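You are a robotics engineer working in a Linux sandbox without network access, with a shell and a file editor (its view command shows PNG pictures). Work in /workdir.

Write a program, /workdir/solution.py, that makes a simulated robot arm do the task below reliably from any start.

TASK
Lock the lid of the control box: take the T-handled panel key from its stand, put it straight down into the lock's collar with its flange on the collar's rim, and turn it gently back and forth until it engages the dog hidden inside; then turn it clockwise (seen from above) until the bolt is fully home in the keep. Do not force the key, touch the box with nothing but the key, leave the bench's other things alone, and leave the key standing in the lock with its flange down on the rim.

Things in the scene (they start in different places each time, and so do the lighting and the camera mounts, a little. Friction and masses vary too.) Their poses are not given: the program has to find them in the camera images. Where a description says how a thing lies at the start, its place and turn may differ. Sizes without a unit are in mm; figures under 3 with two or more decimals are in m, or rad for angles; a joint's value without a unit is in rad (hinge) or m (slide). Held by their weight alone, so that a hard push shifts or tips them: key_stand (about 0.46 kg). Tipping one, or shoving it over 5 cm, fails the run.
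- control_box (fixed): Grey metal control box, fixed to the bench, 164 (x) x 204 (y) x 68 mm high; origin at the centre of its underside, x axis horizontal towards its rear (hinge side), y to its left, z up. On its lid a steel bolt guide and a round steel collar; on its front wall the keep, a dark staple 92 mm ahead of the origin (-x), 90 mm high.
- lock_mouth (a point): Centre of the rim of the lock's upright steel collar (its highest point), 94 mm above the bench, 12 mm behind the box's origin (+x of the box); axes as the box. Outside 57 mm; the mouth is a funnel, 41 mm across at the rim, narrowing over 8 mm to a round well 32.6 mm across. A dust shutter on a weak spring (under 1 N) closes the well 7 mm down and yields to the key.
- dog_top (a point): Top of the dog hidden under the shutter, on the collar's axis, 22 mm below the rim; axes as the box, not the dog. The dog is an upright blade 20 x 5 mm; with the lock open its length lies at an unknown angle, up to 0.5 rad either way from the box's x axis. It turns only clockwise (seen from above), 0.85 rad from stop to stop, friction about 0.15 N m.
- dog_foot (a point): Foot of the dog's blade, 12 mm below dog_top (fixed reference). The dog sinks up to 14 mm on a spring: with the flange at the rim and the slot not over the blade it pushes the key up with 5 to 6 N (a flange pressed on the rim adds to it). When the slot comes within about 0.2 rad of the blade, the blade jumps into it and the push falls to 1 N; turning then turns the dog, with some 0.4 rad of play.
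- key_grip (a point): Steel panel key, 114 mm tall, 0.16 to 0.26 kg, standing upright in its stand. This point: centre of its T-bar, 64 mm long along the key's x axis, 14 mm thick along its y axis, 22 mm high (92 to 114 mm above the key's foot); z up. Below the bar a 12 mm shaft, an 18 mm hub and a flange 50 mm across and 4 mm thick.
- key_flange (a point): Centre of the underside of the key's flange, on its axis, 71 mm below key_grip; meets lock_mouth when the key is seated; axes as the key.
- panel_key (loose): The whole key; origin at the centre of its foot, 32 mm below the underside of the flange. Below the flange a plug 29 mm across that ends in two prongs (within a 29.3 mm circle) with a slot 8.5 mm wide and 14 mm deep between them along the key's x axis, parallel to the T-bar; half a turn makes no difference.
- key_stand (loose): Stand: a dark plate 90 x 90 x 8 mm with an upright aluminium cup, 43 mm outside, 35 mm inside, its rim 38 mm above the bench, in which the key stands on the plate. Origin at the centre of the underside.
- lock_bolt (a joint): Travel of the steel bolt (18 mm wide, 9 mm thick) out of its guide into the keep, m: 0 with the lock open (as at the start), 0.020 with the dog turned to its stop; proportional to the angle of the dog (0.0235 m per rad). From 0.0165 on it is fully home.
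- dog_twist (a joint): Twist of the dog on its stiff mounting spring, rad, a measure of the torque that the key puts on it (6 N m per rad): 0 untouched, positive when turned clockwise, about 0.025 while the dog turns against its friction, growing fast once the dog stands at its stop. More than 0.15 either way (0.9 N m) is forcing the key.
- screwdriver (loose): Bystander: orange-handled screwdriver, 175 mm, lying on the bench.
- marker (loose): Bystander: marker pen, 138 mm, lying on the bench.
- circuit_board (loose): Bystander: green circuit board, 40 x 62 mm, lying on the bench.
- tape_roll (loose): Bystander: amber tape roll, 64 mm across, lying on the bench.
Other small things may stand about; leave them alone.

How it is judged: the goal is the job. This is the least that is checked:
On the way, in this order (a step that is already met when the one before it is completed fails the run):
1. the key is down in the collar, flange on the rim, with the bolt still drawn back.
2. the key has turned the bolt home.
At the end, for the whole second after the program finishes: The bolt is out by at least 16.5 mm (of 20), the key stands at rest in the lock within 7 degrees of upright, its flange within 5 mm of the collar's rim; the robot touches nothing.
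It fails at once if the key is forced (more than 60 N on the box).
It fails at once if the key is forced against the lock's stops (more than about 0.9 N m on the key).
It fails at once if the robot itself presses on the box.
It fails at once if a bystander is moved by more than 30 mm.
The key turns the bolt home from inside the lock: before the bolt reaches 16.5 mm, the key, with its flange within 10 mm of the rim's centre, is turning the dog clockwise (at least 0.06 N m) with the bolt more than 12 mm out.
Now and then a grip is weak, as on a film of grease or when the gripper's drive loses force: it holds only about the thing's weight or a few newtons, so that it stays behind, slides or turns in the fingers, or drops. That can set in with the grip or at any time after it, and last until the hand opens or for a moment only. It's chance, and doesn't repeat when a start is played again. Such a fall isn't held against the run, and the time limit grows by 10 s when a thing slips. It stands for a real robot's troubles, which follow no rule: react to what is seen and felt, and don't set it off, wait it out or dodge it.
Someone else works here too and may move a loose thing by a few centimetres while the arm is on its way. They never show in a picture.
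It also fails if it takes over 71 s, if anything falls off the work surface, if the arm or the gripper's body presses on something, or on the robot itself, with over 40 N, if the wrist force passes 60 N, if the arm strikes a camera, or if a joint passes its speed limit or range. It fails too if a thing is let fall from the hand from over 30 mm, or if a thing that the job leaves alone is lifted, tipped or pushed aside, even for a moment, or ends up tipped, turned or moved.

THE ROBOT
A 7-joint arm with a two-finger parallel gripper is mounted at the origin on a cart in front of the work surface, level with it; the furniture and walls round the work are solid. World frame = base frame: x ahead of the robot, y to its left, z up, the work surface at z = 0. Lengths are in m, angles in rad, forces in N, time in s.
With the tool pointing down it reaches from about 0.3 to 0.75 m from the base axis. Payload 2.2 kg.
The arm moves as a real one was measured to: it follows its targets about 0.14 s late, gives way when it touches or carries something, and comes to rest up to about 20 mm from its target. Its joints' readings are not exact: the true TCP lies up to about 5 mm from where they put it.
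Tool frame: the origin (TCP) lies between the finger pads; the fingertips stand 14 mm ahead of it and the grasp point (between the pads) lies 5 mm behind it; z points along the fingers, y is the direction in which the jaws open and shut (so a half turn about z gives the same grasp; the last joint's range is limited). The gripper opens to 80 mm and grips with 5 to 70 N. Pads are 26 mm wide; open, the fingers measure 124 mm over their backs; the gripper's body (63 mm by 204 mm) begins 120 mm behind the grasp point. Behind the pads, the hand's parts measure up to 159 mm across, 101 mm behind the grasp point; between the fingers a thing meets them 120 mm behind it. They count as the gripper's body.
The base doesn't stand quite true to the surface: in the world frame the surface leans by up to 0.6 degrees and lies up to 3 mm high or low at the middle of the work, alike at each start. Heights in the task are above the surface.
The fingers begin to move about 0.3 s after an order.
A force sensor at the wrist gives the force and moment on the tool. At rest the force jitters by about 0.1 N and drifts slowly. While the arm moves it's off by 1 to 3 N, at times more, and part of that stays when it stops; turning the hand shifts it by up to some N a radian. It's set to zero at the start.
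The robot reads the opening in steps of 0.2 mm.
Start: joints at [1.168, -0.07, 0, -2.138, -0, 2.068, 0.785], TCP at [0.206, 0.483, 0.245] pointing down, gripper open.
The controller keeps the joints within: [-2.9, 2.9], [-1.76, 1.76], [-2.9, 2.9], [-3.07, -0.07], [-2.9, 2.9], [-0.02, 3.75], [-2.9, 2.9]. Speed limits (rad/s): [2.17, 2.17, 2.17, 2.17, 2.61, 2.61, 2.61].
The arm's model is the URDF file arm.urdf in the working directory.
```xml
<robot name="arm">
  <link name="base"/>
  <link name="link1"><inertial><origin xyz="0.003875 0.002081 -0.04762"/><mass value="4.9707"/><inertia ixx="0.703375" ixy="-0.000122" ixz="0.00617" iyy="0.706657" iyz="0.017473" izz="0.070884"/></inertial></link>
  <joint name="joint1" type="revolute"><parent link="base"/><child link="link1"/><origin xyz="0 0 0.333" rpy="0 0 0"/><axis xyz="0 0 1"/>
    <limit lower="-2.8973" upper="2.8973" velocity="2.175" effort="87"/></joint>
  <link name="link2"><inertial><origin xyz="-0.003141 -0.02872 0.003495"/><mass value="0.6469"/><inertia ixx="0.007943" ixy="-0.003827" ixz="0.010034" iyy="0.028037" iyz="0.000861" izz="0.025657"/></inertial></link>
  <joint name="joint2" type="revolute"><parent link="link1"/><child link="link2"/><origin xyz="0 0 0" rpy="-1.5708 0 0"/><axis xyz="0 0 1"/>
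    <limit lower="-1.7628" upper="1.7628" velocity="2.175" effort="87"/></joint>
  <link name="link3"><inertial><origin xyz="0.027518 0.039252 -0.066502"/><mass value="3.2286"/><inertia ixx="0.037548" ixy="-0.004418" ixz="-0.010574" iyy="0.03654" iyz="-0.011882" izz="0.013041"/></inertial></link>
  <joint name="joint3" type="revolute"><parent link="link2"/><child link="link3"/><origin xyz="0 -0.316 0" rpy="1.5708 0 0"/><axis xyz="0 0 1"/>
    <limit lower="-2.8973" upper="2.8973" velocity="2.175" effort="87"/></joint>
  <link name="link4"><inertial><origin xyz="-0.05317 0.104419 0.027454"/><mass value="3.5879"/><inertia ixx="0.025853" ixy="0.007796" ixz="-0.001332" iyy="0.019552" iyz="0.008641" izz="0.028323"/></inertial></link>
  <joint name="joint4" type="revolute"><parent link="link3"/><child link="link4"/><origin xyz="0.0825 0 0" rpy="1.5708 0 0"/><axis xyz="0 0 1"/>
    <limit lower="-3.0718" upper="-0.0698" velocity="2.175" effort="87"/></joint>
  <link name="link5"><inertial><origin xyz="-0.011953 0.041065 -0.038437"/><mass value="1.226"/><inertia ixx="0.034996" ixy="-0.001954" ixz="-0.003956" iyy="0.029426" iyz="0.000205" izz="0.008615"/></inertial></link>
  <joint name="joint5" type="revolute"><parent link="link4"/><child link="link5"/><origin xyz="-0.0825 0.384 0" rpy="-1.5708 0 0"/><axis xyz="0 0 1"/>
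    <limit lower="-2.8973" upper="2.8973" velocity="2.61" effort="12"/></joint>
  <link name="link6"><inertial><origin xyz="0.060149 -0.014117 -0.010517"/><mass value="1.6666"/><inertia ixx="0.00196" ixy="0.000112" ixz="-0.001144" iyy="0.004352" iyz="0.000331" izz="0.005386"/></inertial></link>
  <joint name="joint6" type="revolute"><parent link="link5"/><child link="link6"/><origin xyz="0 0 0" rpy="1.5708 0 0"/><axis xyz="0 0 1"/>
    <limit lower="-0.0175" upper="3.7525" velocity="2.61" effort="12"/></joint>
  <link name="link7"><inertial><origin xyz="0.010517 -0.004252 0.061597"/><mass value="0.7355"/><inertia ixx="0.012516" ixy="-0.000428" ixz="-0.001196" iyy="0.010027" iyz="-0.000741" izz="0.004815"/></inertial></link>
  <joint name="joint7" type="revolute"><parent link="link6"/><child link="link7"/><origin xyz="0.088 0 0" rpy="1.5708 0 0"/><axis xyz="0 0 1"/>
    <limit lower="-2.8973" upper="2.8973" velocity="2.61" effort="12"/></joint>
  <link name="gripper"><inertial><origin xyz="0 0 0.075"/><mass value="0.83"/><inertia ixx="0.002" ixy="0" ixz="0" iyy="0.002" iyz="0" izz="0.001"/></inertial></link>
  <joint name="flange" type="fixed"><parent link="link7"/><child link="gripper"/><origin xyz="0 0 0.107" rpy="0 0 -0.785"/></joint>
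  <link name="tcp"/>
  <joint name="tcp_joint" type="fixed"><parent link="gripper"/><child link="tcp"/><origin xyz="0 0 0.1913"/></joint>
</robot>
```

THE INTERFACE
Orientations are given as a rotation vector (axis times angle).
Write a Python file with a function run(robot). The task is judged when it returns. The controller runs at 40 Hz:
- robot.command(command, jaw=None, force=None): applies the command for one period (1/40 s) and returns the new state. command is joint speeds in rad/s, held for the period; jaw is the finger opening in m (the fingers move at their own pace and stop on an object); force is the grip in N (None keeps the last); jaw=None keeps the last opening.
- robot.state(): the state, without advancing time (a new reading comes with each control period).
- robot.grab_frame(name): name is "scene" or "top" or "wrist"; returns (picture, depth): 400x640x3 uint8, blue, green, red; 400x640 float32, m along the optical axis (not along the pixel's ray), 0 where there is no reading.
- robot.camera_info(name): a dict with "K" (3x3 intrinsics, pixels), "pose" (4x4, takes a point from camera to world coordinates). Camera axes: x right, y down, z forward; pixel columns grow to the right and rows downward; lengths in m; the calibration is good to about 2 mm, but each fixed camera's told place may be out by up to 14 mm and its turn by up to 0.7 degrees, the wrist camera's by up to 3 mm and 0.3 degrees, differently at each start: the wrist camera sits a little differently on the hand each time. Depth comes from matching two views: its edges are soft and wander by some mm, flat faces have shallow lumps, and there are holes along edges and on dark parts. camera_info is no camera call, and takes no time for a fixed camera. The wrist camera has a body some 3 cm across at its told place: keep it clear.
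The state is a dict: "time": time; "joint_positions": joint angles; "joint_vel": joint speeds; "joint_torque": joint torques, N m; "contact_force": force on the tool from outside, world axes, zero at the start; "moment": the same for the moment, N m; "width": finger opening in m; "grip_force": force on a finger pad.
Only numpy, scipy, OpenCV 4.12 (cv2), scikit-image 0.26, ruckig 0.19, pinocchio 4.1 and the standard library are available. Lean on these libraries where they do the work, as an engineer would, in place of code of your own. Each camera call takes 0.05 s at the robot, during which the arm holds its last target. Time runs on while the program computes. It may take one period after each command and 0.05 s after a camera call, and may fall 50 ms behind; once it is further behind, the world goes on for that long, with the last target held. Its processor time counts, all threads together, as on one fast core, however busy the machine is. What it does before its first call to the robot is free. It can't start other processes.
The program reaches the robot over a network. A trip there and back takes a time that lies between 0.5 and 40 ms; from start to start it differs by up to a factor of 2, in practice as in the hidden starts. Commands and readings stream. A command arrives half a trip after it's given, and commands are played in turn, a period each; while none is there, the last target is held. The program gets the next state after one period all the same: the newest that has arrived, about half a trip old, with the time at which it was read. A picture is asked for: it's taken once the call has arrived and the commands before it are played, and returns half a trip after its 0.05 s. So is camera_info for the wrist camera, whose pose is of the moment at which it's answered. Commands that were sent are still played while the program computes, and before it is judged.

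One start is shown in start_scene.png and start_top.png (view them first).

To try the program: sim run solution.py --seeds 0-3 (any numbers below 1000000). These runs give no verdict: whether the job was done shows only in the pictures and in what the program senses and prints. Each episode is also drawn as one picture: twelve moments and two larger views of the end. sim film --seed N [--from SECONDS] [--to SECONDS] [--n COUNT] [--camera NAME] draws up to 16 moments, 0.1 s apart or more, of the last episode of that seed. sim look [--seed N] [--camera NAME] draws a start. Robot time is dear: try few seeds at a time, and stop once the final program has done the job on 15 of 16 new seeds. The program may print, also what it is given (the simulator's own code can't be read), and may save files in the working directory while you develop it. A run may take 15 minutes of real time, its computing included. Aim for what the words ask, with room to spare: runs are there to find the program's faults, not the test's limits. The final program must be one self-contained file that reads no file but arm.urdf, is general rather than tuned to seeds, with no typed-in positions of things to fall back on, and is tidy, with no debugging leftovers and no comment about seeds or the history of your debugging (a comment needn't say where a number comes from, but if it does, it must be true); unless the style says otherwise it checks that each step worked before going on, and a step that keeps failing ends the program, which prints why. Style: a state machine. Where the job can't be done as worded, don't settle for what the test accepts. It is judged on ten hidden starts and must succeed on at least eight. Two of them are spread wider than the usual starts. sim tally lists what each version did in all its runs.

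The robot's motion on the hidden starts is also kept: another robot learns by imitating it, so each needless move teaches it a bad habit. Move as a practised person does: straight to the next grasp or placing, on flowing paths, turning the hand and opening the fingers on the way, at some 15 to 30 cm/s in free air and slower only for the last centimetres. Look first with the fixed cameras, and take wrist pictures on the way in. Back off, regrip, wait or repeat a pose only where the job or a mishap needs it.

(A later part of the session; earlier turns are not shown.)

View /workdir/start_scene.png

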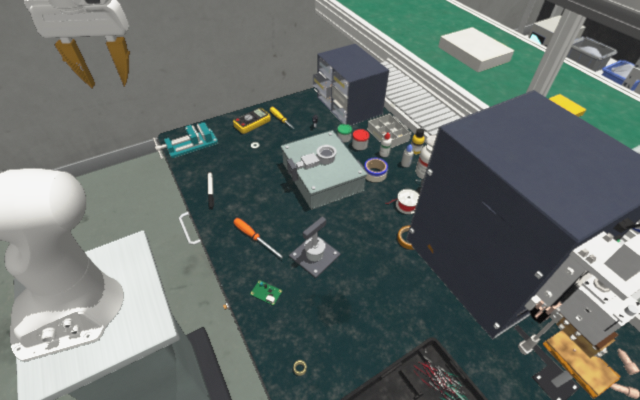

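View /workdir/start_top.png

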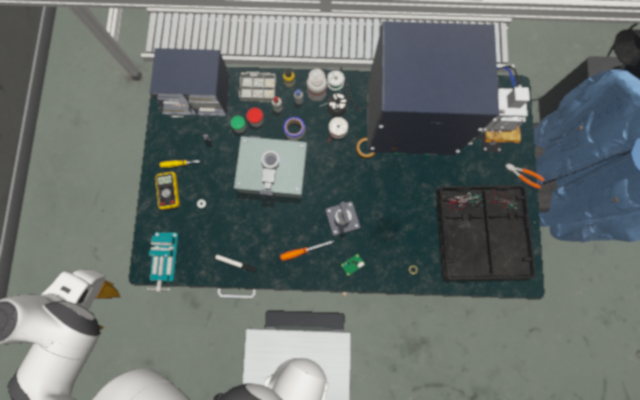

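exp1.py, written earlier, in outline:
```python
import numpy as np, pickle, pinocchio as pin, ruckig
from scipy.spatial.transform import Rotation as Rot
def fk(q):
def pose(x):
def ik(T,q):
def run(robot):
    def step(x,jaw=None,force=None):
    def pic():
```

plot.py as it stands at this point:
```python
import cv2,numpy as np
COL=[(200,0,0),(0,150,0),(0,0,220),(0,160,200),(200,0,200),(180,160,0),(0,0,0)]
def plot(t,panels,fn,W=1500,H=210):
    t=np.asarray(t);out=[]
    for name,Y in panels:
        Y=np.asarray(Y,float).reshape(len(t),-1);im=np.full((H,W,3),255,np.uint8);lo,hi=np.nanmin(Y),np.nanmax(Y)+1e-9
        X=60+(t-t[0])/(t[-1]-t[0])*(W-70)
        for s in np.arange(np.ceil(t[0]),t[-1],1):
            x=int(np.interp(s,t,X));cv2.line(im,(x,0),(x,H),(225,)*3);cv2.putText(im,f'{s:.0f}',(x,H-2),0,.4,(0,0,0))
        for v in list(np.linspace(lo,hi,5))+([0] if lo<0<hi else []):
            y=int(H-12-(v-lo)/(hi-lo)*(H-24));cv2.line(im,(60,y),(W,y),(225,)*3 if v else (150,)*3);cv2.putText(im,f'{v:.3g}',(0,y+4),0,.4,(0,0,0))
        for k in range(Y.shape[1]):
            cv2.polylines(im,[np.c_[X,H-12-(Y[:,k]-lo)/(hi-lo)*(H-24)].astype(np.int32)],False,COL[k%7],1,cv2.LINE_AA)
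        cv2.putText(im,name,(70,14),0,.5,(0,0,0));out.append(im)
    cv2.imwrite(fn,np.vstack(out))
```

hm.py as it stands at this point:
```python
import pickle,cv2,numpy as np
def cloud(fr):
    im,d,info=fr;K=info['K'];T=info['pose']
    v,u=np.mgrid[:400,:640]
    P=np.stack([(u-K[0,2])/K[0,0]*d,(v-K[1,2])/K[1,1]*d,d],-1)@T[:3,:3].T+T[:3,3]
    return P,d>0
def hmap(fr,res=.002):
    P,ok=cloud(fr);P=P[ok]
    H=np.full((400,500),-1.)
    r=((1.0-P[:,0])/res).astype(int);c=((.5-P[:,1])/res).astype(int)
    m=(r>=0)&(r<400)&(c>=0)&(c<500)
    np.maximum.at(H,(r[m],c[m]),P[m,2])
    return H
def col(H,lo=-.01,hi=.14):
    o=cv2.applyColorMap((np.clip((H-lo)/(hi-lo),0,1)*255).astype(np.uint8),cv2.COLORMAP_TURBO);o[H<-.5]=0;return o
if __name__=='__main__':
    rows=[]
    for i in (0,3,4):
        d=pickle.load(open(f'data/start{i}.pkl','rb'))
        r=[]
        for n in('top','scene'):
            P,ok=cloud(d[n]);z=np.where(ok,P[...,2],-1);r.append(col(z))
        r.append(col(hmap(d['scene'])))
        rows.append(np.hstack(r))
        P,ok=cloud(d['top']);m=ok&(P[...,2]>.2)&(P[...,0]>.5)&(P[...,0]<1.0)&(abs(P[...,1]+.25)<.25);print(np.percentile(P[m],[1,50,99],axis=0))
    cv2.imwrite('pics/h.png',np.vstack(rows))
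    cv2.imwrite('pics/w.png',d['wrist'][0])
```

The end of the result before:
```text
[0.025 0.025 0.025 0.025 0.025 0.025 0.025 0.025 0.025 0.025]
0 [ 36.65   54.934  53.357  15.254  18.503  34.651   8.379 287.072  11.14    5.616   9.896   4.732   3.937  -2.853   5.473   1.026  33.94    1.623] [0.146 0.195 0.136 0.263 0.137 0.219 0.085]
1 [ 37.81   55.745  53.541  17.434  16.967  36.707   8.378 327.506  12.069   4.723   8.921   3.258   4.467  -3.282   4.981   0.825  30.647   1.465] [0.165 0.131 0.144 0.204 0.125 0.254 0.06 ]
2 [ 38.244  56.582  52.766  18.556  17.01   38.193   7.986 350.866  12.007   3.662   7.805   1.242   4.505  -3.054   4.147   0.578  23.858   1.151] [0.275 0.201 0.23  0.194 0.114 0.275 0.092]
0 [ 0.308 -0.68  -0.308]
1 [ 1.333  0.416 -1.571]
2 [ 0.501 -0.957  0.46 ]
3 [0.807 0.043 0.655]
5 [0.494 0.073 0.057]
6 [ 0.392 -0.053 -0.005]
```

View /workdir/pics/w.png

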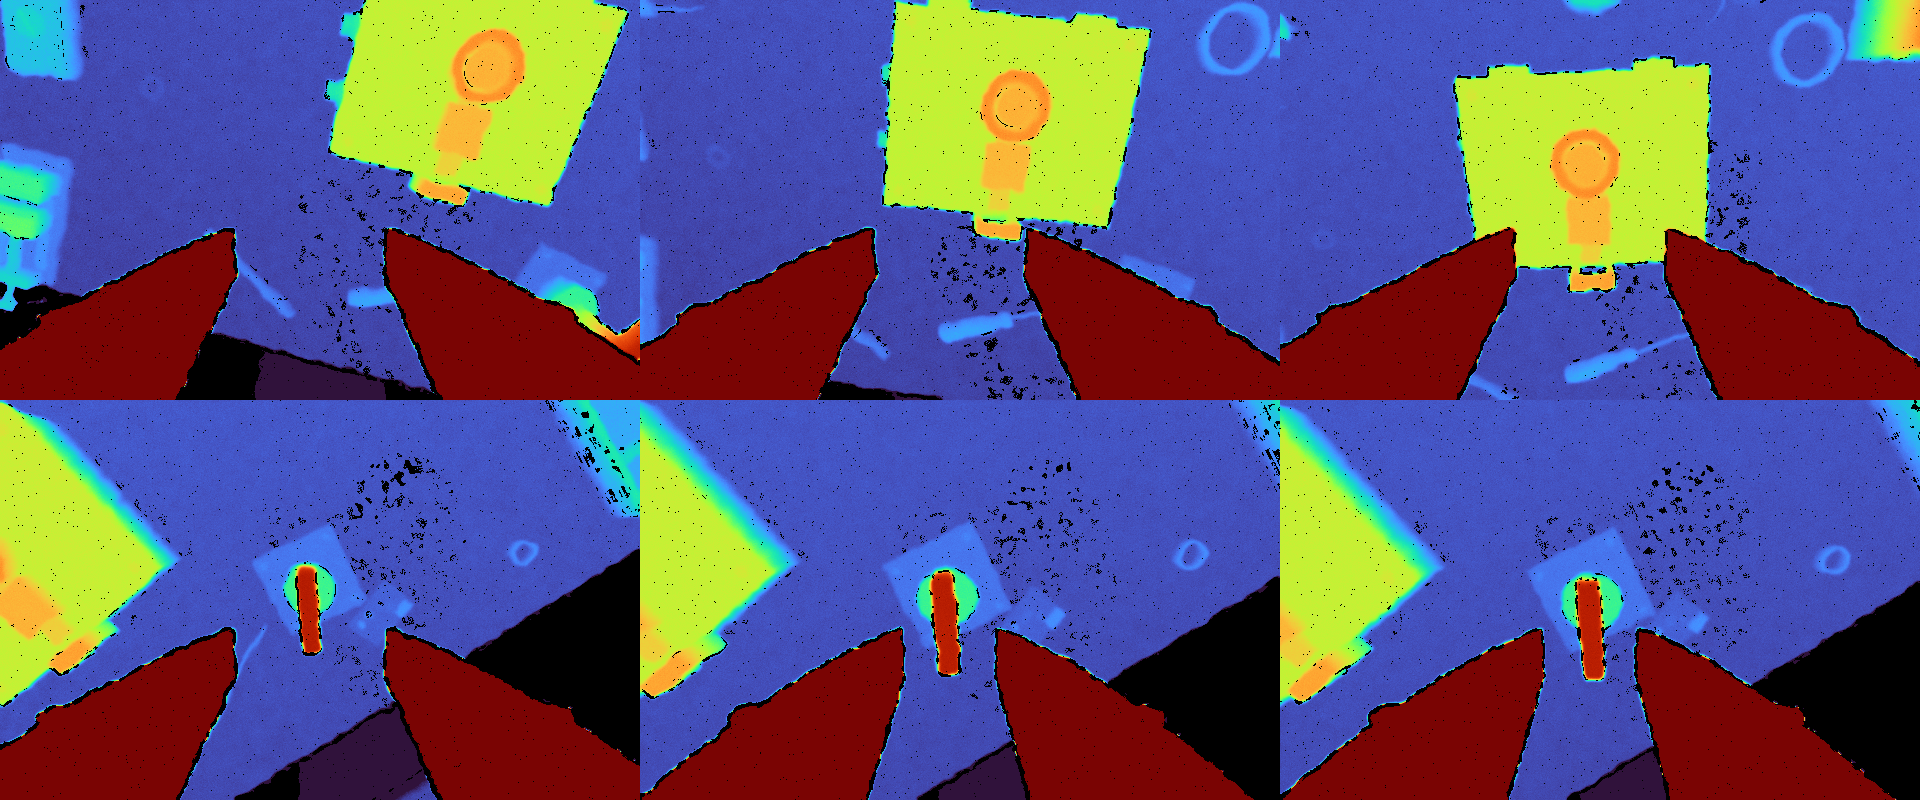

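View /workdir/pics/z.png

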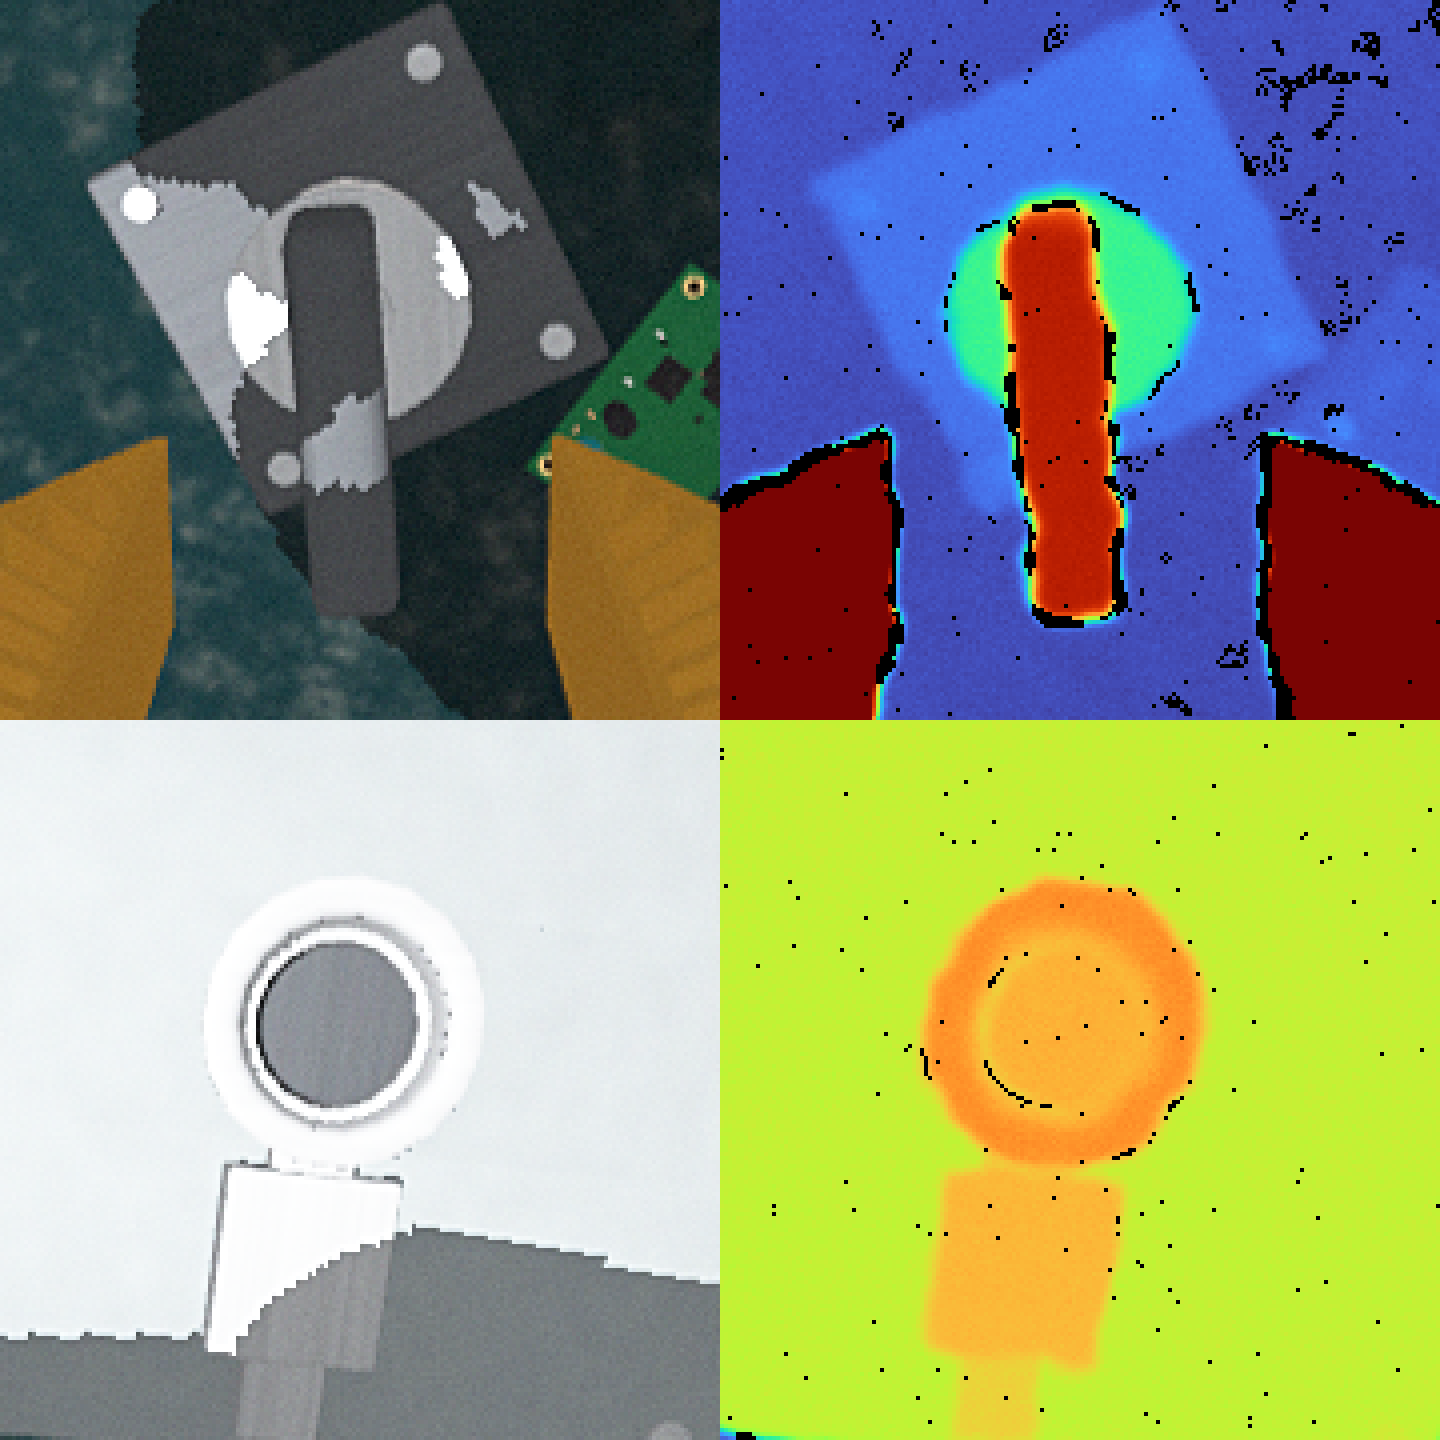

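```bash
cd /workdir; cat > a3.py <<'E'
import pickle,numpy as np
from exp1 import *
from plot import plot
from scipy.optimize import least_squares
np.set_printoptions(precision=3,suppress=True,linewidth=160)
log,pics=pickle.load(open('data/exp1.pkl','rb'))
g=lambda k:np.array([l[k] for l in log])
t=g('time');q=g('joint_positions');qt=g('qt');v=g('joint_vel')
tau=g('joint_torque')-np.array([pin.computeGeneralizedGravity(M,D,a).copy() for a in q])
print(q[-30:].std(0),v[-10:].std(0),tau[-10:].std(0))
Js=np.array([pin.computeFrameJacobian(M,D,a,F,pin.LOCAL_WORLD_ALIGNED).copy() for a in q])
for off in (0,.09,.19):
 for lag in(0,.5,1,1.5):
  A=[];b=[]
  for i in range(3,len(t)):
    if t[i]-t[i-3]>.08:continue
    J=Js[i].copy();z=fk(q[i])[:3,2];J[:3]+=pin.skew(off*z)@J[3:];k=int(lag);e=qt[i-k]*(1-lag+k)+qt[i-k-1]*(lag-k)-q[i]
    A.append(np.c_[np.diag(e),J[:3].T@J[:3]@e,J[3:].T@J[3:]@e,-np.diag(v[i]),-J[:3].T@J[:3]@v[i],-J[3:].T@J[3:]@v[i],J[2],np.eye(7)]);b.append(tau[i])
  A=np.vstack(A);b=np.hstack(b);c=np.linalg.lstsq(A,b,rcond=None)[0];print(off,lag,c,(A@c-b).reshape(-1,7).std(0))
E
python3 a3.py
```

```text
[0.    0.    0.    0.    0.    0.    0.033] [0.001 0.001 0.001 0.002 0.002 0.001 0.004] [0.01  0.007 0.01  0.006 0.004 0.009 0.009]
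0 0 [ 45.175  48.926  46.987  19.72   12.434  31.461  10.136 232.385  11.915   6.777   8.241   2.517   4.767  -4.878   4.628   1.214  25.183   1.842   2.332
   0.184   0.854   0.169  -0.896   0.016  -0.192  -0.045] [0.148 0.145 0.128 0.247 0.12  0.16  0.07 ]
0 0.5 [ 43.496  50.815  49.213  20.12    8.149  32.589  10.28  259.08   13.84    5.932   8.262   2.583   4.822  -4.845   4.445   1.151  25.333   1.941   2.645
   0.176   1.092   0.15   -1.087  -0.003  -0.249  -0.068] [0.15  0.111 0.127 0.215 0.118 0.184 0.037]
0 1 [ 41.603  52.62   51.451  20.249   4.691  33.797   9.765 285.849  15.453   5.103   8.208   2.421   4.813  -4.626   4.228   0.996  24.859   1.949   2.97
   0.16    1.331   0.125  -1.282  -0.02   -0.303  -0.079] [0.178 0.095 0.144 0.189 0.116 0.209 0.015]
0 1.5 [ 40.072  54.372  53.107  20.209   2.962  34.861   8.713 306.023  16.274   4.364   8.03    2.006   4.706  -4.188   3.919   0.775  23.054   1.827   3.326
   0.141   1.566   0.099  -1.473  -0.032  -0.35   -0.073] [0.221 0.116 0.178 0.176 0.115 0.228 0.041]
0.09 0 [ 43.715  41.78   45.975  20.318  26.098  30.839  10.45  279.512  11.507   6.642   7.296   3.819   4.985  -3.473   4.301   1.235  30.886   1.805   1.077
   0.154   0.196   0.167  -0.303   0.02   -0.044  -0.043] [0.112 0.13  0.093 0.187 0.081 0.103 0.069]
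0.09 0.5 [ 41.911  42.62   48.513  20.345  21.789  32.237  10.389 317.162  13.638   5.803   7.269   4.134   4.985  -3.478   4.161   1.142  31.706   1.935   1.189
   0.142   0.338   0.143  -0.411   0.001  -0.082  -0.066] [0.085 0.086 0.074 0.144 0.078 0.124 0.036]
0.09 1 [ 39.836  43.272  51.228  19.932  18.013  33.828   9.581 357.577  15.555   4.974   7.185   4.245   4.906  -3.298   4.      0.952  31.917   1.981   1.282
   0.121   0.469   0.11   -0.514  -0.018  -0.118  -0.076] [0.09  0.059 0.075 0.111 0.077 0.151 0.013]
0.09 1.5 [ 38.085  44.084  53.459  19.286  15.824  35.292   8.217 390.584  16.703   4.234   7.038   4.079   4.727  -2.899   3.745   0.703  30.371   1.89    1.439
   0.096   0.614   0.075  -0.63   -0.031  -0.151  -0.07 ] [0.133 0.086 0.109 0.107 0.08  0.173 0.041]
0.19 0 [ 43.124  31.818  44.839  24.604  42.791  23.894  11.133 309.909  10.709   6.57    6.159   4.455   5.671  -1.84    2.702   1.307  34.331   1.712   0.209
   0.133  -0.274   0.163   0.146   0.031   0.066  -0.042] [0.117 0.126 0.092 0.135 0.038 0.043 0.068]
0.19 0.5 [ 41.205  30.981  47.546  24.866  38.847  24.604  11.009 356.029  12.899   5.724   6.055   4.966   5.647  -1.865   2.502   1.197  35.705   1.861   0.149
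   0.117  -0.218   0.134   0.115   0.014   0.045  -0.065] [0.076 0.08  0.064 0.079 0.02  0.025 0.035]
0.19 1 [ 38.949  29.643  50.556  24.562  35.218  25.555  10.092 408.263  14.934   4.882   5.897   5.323   5.52   -1.714   2.305   0.988  36.618   1.929   0.021
   0.09   -0.196   0.093   0.108  -0.001   0.029  -0.075] [0.046 0.054 0.043 0.044 0.01  0.018 0.013]
0.19 1.5 [ 36.967  28.631  53.191  23.81   33.053  26.616   8.587 453.943  16.244   4.128   5.746   5.414   5.256  -1.353   2.082   0.721  35.564   1.86   -0.043
   0.059  -0.156   0.049   0.083  -0.012   0.015  -0.068] [0.079 0.086 0.065 0.083 0.024 0.028 0.041]
```

```bash
cd /workdir; cat > a4.py <<'E'
import pickle,numpy as np,cv2
from exp1 import *
from hm import *
from scipy.optimize import least_squares
from scipy.interpolate import CubicHermiteSpline
np.set_printoptions(precision=4,suppress=True,linewidth=160)
log,pics=pickle.load(open('data/exp1.pkl','rb'))
S=sorted({s['time']:s for s in log+[p[4] for p in pics]}.values(),key=lambda s:s['time'])
sp=CubicHermiteSpline([s['time'] for s in S],[s['joint_positions'] for s in S],[s['joint_vel'] for s in S])
X=np.linalg.inv(fk(pics[4][5]['joint_positions']))@pics[4][2]['pose']
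for k in range(1,9):
    p=pics[k];o=f'{k} dur {p[4]["time"]-p[3]:.4f} '
    for dt in(0,.025,.05):
        T=fk(sp(p[4]['time']-dt))@X
        P,ok=cloud((p[0],p[1],dict(K=p[2]['K'],pose=T)));P=P[ok]
        P=P[np.hypot(P[:,0]-.63,P[:,1]-.043)<.06];lid=np.median(P[P[:,2]<.078,2]);R=P[P[:,2]>lid+.0235]
        c=least_squares(lambda c:np.hypot(*(R[:,:2]-c).T)-.0245,R[:,:2].mean(0),loss='soft_l1',f_scale=.003).x
        o+=f' | {c*1e3} {lid*1e3:.1f} {np.median(R[:,2])*1e3:.1f}'
    print(o)
E
python3 a4.py
```

```text
1 dur 0.0500  | [632.7329  34.2118] 69.8 94.9 | [630.525   42.3372] 69.8 94.9 | [628.4483  50.5335] 69.8 94.9
2 dur 0.0584  | [637.7389  31.1046] 70.0 95.3 | [633.8896  38.6861] 70.2 95.4 | [630.0383  46.3738] 70.2 95.4
3 dur 0.0500  | [597.2123  32.4822] 70.1 300.9 | [633.4638  41.3978] 70.3 95.6 | [628.7786  47.3985] 70.4 95.6
4 dur 0.0583  | [605.0776  51.6208] 70.6 290.1 | [605.0722  51.6102] 70.6 290.1 | [605.0764  51.5704] 70.6 290.1
5 dur 0.0500  | [611.7613  51.9493] 70.5 271.5 | [611.755   51.9167] 70.5 271.5 | [611.7295  51.9582] 70.5 271.4
6 dur 0.0583  | [584.7669  67.9197] 70.8 271.9 | [587.0047  72.7834] 70.7 271.7 | [589.0019  77.3317] 70.6 271.7
7 dur 0.0500  | [620.9123  30.9857] 72.0 97.5 | [602.3813  27.2264] 71.4 274.8 | [605.0776  22.8088] 70.8 280.3
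8 dur 0.0584  | [623.0858  28.867 ] 71.7 96.8 | [625.2192  35.6968] 71.5 96.5 | [627.2542  42.7351] 71.2 96.3
```

```bash
cd /workdir; sed -i 's/P=P\[ok\]/P=P[ok];P=P[P[:,2]<.11]/; s/for dt in(0,.025,.05)/for dt in(0,.02,.03,.05)/' a4.py; python3 a4.py
```

```text
1 dur 0.0500  | [632.7329  34.2118] 69.8 94.9 | [630.9469  40.692 ] 69.8 94.9 | [630.0941  43.9852] 69.8 94.9 | [628.4483  50.5335] 69.8 94.9
2 dur 0.0584  | [637.7389  31.1046] 70.0 95.3 | [634.6616  37.1573] 70.1 95.4 | [633.1147  40.2236] 70.2 95.4 | [630.0383  46.3738] 70.2 95.4
3 dur 0.0500  | [638.085   35.4691] 70.1 95.4 | [634.4034  40.2014] 70.3 95.5 | [632.5312  42.6028] 70.3 95.6 | [628.7786  47.3985] 70.4 95.6
4 dur 0.0583  | [629.6563  46.9079] 70.6 95.7 | [629.6492  46.9062] 70.6 95.7 | [629.6499  46.9153] 70.6 95.7 | [629.6541  46.9324] 70.6 95.7
5 dur 0.0500  | [629.8422  46.677 ] 70.5 95.7 | [629.8284  46.6944] 70.5 95.7 | [629.821   46.6854] 70.5 95.7 | [629.7904  46.6683] 70.5 95.7
6 dur 0.0583  | [623.1088  33.9905] 70.8 96.0 | [625.4142  38.335 ] 70.7 95.9 | [626.5414  40.4637] 70.6 95.8 | [628.6874  44.5621] 70.6 95.8
7 dur 0.0500  | [622.8699  31.5809] 72.0 97.2 | [625.3516  37.2706] 71.5 96.8 | [626.5625  40.1291] 71.3 96.5 | [628.928  45.768] 70.8 96.0
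8 dur 0.0584  | [623.0858  28.867 ] 71.7 96.8 | [624.8011  34.308 ] 71.5 96.6 | [625.6335  37.0936] 71.4 96.5 | [627.2542  42.7351] 71.2 96.3
```

```bash
cd /workdir; cat > armpart.py <<'E'
from collections import deque

import cv2
import numpy as np
import pinocchio as pin
import ruckig
from scipy import ndimage
from scipy.optimize import least_squares
from scipy.spatial.transform import Rotation

DT = 0.025
GRASP_POINT = np.array([0.0, 0.0, -0.005])
# The arm behaves as springs and dampers in the joints and at the flange, with dry friction.
JOINT_SPRING = np.diag([40.0, 30, 50, 25, 35, 25, 10])
JOINT_DAMPER = np.diag([4.0, 6, 5, 5, 3, 2, 1])
FLANGE_SPRING = np.diag([400.0, 400, 400, 15, 15, 15])
FLANGE_DAMPER = np.diag([37.0, 37, 37, 2, 2, 2])
JOINT_FRICTION = np.array([0.6, 1.2, 0.6, 0.8, 0.5, 0.5, 0.4])
LAG = 0.1

MODEL = pin.buildModelFromUrdf("arm.urdf")
DATA = MODEL.createData()
TCP, FLANGE = MODEL.getFrameId("tcp"), MODEL.getFrameId("gripper")


def hand_frame(pose):
    """The 4x4 frame at the grasp point for a pose (x, y, z, yaw, tilt about the jaw axis)."""
    frame = np.eye(4)
    frame[:3, :3] = pin.rpy.rpyToMatrix(np.pi, pose[4], pose[3])
    frame[:3, 3] = pose[:3]
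    return frame


def forward(q):
    pin.framesForwardKinematics(MODEL, DATA, q)
    frame = DATA.oMf[TCP].homogeneous.copy()
    frame[:3, 3] += frame[:3, :3] @ GRASP_POINT
    return frame


def jacobian(q, frame_id=TCP):
    return pin.computeFrameJacobian(MODEL, DATA, q, frame_id, pin.LOCAL_WORLD_ALIGNED).copy()


def inverse(pose, q, rounds):
    goal = hand_frame(pose)
    for _ in range(rounds):
        now, jac = forward(q), jacobian(q)
        error = np.r_[goal[:3, 3] - now[:3, 3], pin.log3(goal[:3, :3] @ now[:3, :3].T)]
        elbow = np.array([0, 0, -0.05 * q[2], 0, 0, 0, 0])
        q = q + elbow + jac.T @ np.linalg.solve(jac @ jac.T + 1e-5 * np.eye(6), error - jac @ elbow)
    return q


class Arm:
    def __init__(self, robot):
        self.robot = robot
        self.state = robot.state()
        self.history = deque([self.state], maxlen=40)
        self.q_ref = self.q_due = self.q_sent = self.state["joint_positions"].copy()
        frame = forward(self.q_ref)
        self.goal = np.r_[frame[:3, 3], np.arctan2(frame[1, 0], frame[0, 0]), 0.0]
        self.pose = self.goal.copy()
        self.strokes = []
        self.clock = 0.0
        self.trim, self.assist = np.zeros(7), np.zeros(7)
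        self.soft = False
        self.push = 0.0
        self.jaw, self.grip = 0.08, 40.0

    @property
    def frame(self):
        return forward(self.state["joint_positions"])

    def start(self, goal, speed, turn=1.6):
        shift = np.asarray(goal) - self.goal
        extent = max(np.linalg.norm(shift[:3]) / speed, np.abs(shift[3:]).max() / turn, 1e-6)
        accel = min(0.8 / max(np.linalg.norm(shift[:3]), 1e-6), 4.0 / max(np.abs(shift[3:]).max(), 1e-6))
        job, profile = ruckig.InputParameter(1), ruckig.Trajectory(1)
        job.target_position, job.max_velocity = [1.0], [1.0 / extent]
        job.max_acceleration, job.max_jerk = [accel], [8.0 * accel]
        ruckig.Ruckig(1).calculate(job, profile)
        self.strokes.append((self.clock, shift, profile))
        self.goal = self.goal + shift

    def remaining(self):
        left = self.goal - self.pose
        return np.linalg.norm(np.r_[left[:3], 0.1 * left[3:]])

    def move(self, goal, speed, until=0.0, turn=1.6):
        self.start(goal, speed, turn)
        self.run(until)

    def run(self, until=0.0):
        while self.strokes and self.remaining() > until:
            self.step()

    def wait(self, seconds):
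        for _ in range(round(seconds / DT)):
            self.step()

    def step(self):
        self.clock += DT
        self.strokes = [s for s in self.strokes if self.clock - s[0] < s[2].duration]
        self.pose = self.goal.copy()
        for begun, shift, profile in self.strokes:
            self.pose -= shift * (1.0 - profile.at_time(self.clock - begun)[0][0])
        q, before = self.state["joint_positions"], self.q_ref
        self.q_ref = inverse(self.pose, before, 2)
        jac = jacobian(q, FLANGE)
        spring = JOINT_SPRING + jac.T @ FLANGE_SPRING @ jac
        damper = JOINT_DAMPER + jac.T @ FLANGE_DAMPER @ jac
        speed = (self.q_ref - self.q_due) / (LAG + DT)
        if not self.soft:
            self.trim += KI * DT * spring @ (self.q_due - q) / (1 + (np.linalg.norm(speed) / V0) ** 2)
        torque = FC * JOINT_FRICTION * np.tanh((self.q_ref - q) / FW) + (damper - LAG * spring) @ speed
        self.assist += FA * (torque - self.assist)
        torque = self.trim + self.assist - self.push * jacobian(q)[2]
        command = np.clip((self.q_ref + np.linalg.solve(spring, torque) - self.q_sent) / DT, -1.9, 1.9)
        self.q_sent = self.q_sent + command * DT
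        self.record(self.robot.command(command, jaw=self.jaw, force=self.grip))

    def record(self, state):
        elapsed = state["time"] - self.state["time"]
        self.q_due = self.q_ref + (self.q_due - self.q_ref) * np.exp(-elapsed / (LAG + DT))
        self.state = state
        if elapsed > 0:
            self.history.append(state)
KI,V0,FC,FW,FA=3,.3,.8,.004,.4
E
cat > fake.py <<'E'
import numpy as np, pinocchio as pin
import armpart as A
from armpart import *
class Fake:
    def __init__(s,fs=1.,load=2.3):
        s.q=np.array([1.168,-.07,0,-2.138,0,2.068,.785]);s.qt=s.q.copy();s.v=np.zeros(7);s.t=0;s.f=fs*np.array([.55,1.25,.5,.8,.5,.5,.39]);s.load=load;s.pend=np.zeros(7)
    def state(s):return dict(time=s.t,joint_positions=s.q.copy(),joint_vel=s.v.copy())
    def command(s,c,jaw=None,force=None):
        q0=s.qt.copy();s.qt=s.qt+s.pend*DT;s.pend=np.array(c)
        J=jacobian(s.q,FLANGE);K=JOINT_SPRING+J.T@FLANGE_SPRING@J;B=JOINT_DAMPER+J.T@FLANGE_DAMPER@J
        M=pin.crba(MODEL,DATA,s.q)+.1*np.eye(7);h=DT/10
        for i in range(10):
            tau=K@(s.qt-s.q)-s.load*J[2];H=M+h*B;b=M@s.v+h*tau;v=s.v.copy()
            for _ in range(6):
                for j in range(7):
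                    r=b[j]-H[j]@v+H[j,j]*v[j];v[j]=np.sign(r)*max(abs(r)-h*s.f[j],0)/H[j,j]
            s.v=v;s.q=s.q+h*v
        s.t+=DT;return s.state()
def trial(fs,load,show=False):
    a=Arm(Fake(fs,load));L=[];st=a.step
    def step():st();L.append((a.clock,a.frame[:3,3]-forward(a.q_due)[:3,3],a.q_sent.copy(),pin.log3(a.frame[:3,:3]@forward(a.q_due)[:3,:3].T)))
    a.step=step;E=[]
    def mark():E.append(np.linalg.norm(L[-1][1])*1e3)
    a.move([.45,-.16,.2,-.6,0],.28,.04);a.move([.45,-.16,.145,-.6,0],.12,.015);a.move([.453,-.158,.111,-.6,0],.06);a.wait(.15);mark();a.wait(.6);mark()
    a.move([.453,-.158,.228,-.6,0],.2,.07);a.move([.63,.05,.228,.2,0],.25,.02);a.move([.632,.052,.2,.2,0],.06);a.wait(.1);mark();a.wait(1);mark()
    if show:
        from plot import plot
        plot([l[0] for l in L],[('e',[l[1] for l in L]),('rot',[l[3] for l in L]),('cmd',np.gradient([l[2] for l in L],axis=0)/DT)],'pics/p.png')
    return np.round(E,1)
if __name__=='__main__':
  for p in[(3,.3,.8,.004,.4),(3,.3,0,.004,.4),(3,1,.8,.004,.4),(2,.3,.8,.004,.4),(5,.2,.8,.004,.4),(3,.3,.8,.002,.4),(3,.3,.9,.002,.25),(3,.3,1,.008,.4)]:
    A.KI,A.V0,A.FC,A.FW,A.FA=p;print(p,trial(1,2.3),trial(.7,0),trial(1.4,4))
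  A.KI,A.V0,A.FC,A.FW,A.FA=3,.3,.8,.004,.4;trial(1,2.3,True)
E
python3 fake.py
```

View /workdir/pics/p.png

```text
(3, 0.3, 0.8, 0.004, 0.4) [1.5 0.6 3.  1. ] [1.6 0.5 3.5 0.8] [1.3 0.4 2.4 0.7]
(3, 0.3, 0, 0.004, 0.4) [1.1 0.4 1.8 1. ] [1.2 0.4 2.7 0.4] [1.  0.6 3.7 0.9]
(3, 1, 0.8, 0.004, 0.4) [1.6 0.7 4.5 1.2] [1.7 0.9 4.7 0.6] [1.4 0.5 4.6 0.9]
(2, 0.3, 0.8, 0.004, 0.4) [1.9 0.8 2.3 1. ] [1.8 0.6 2.8 1. ] [1.8 0.8 1.8 0.8]
(5, 0.2, 0.8, 0.004, 0.4) [1.5 0.2 3.2 0.9] [1.6 0.8 3.6 0.6] [1.3 0.4 2.3 0.8]
(3, 0.3, 0.8, 0.002, 0.4) [1.6 0.3 3.  0.7] [1.8 0.8 3.4 0.4] [1.4 0.6 2.6 0.6]
(3, 0.3, 0.9, 0.002, 0.25) [1.8 0.5 3.4 0.4] [2.  1.3 3.9 0.6] [1.6 0.7 3.  0.9]
(3, 0.3, 1, 0.008, 0.4) [1.3 0.4 3.4 1.6] [1.3 0.6 3.6 1.1] [1.1 0.3 2.3 1.1]
```

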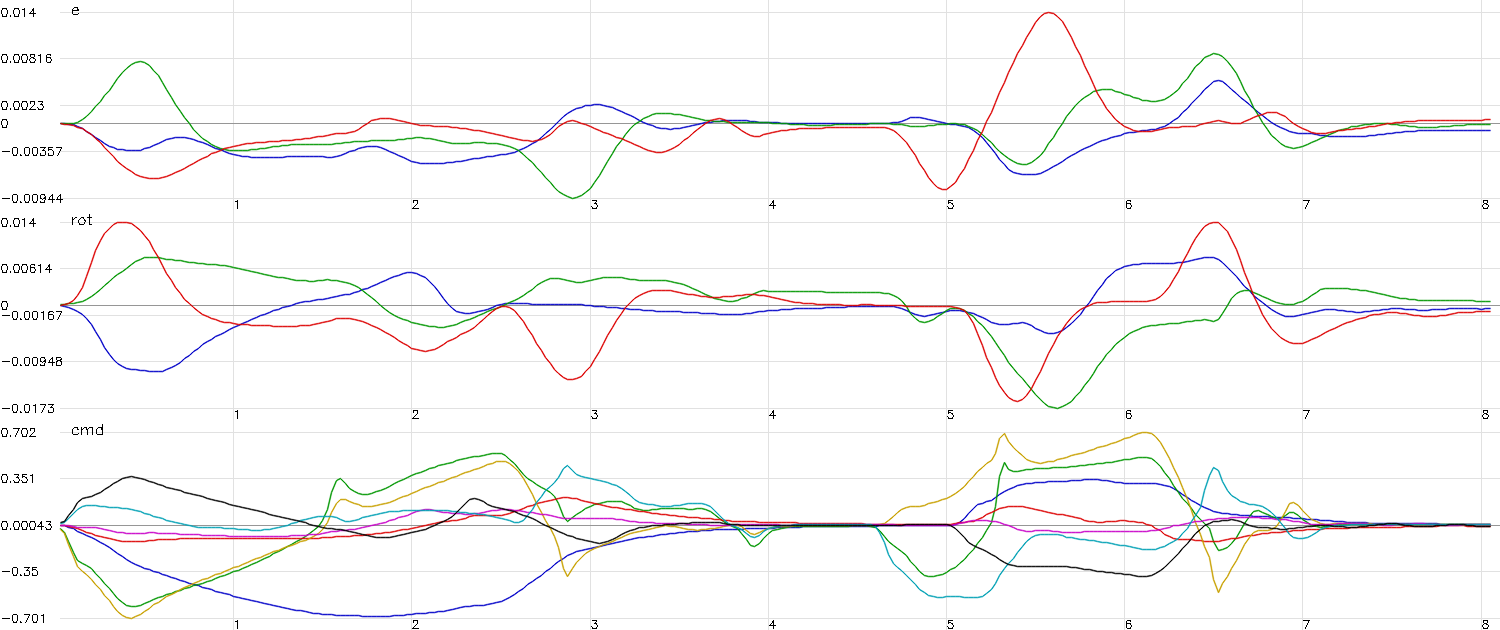

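```bash
cd /workdir; python3 - <<'E'
s=open('armpart.py').read()
s=s.replace("""        if not self.soft:
""","""        accel = ((self.q_ref - before) / DT - speed) / (LAG + DT)
        if not self.soft:
""").replace("""        torque = self.trim + self.assist - self.push""","""        torque = self.trim + self.assist + MA * pin.crba(MODEL, DATA, q) @ accel - self.push""").replace("KI,V0,FC,FW,FA=3,.3,.8,.004,.4","KI,V0,FC,FW,FA,MA=3,.3,.8,.004,.4,1")
open('armpart.py','w').write(s)
s=open('fake.py').read()
s=s[:s.index("if __name__")]+"""if __name__=='__main__':
  for p in[(3,.3,.8,.004,.4,1),(3,.3,.8,.004,.4,.7),(3,.3,0.5,.004,.4,1),(3,1,.8,.004,.4,1),(2,.3,.8,.004,.4,1),(5,.2,.8,.004,.4,1),(3,.3,.8,.002,.4,1),(3,.3,.8,.004,1,1)]:
    A.KI,A.V0,A.FC,A.FW,A.FA,A.MA=p;print(p,trial(1,2.3),trial(.7,0),trial(1.4,4))
  A.KI,A.V0,A.FC,A.FW,A.FA,A.MA=3,.3,.8,.004,.4,1;trial(1,2.3,True)
"""
open('fake.py','w').write(s)
E
python3 fake.py
```

View /workdir/pics/p.png

```text
(3, 0.3, 0.8, 0.004, 0.4, 1) [0.7 0.2 0.8 0.9] [0.7 0.4 1.1 0.7] [0.6 0.3 0.8 0.7]
(3, 0.3, 0.8, 0.004, 0.4, 0.7) [0.9 0.3 1.5 1.2] [0.9 0.2 1.7 0.7] [0.7 0.3 0.4 1.1]
(3, 0.3, 0.5, 0.004, 0.4, 1) [0.6 0.2 0.2 0.4] [0.6 0.3 0.7 0.8] [0.6 0.2 1.7 0.2]
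(3, 1, 0.8, 0.004, 0.4, 1) [0.8 0.3 1.1 1.2] [1.1 0.3 1.6 0.6] [0.6 0.3 1.  0.6]
(2, 0.3, 0.8, 0.004, 0.4, 1) [0.9 0.3 0.6 0.8] [0.8 0.5 0.8 1. ] [0.8 0.3 0.6 0.8]
(5, 0.2, 0.8, 0.004, 0.4, 1) [0.7 0.2 0.8 1. ] [0.7 0.3 1.2 0.4] [0.5 0.1 1.  0.5]
(3, 0.3, 0.8, 0.002, 0.4, 1) [0.8 0.2 0.7 0.7] [0.9 0.2 0.9 0.4] [0.7 0.2 0.5 0.5]
(3, 0.3, 0.8, 0.004, 1, 1) [0.5 0.4 0.5 0.7] [0.5 0.4 0.6 1. ] [0.5 0.4 1.  0.6]
```

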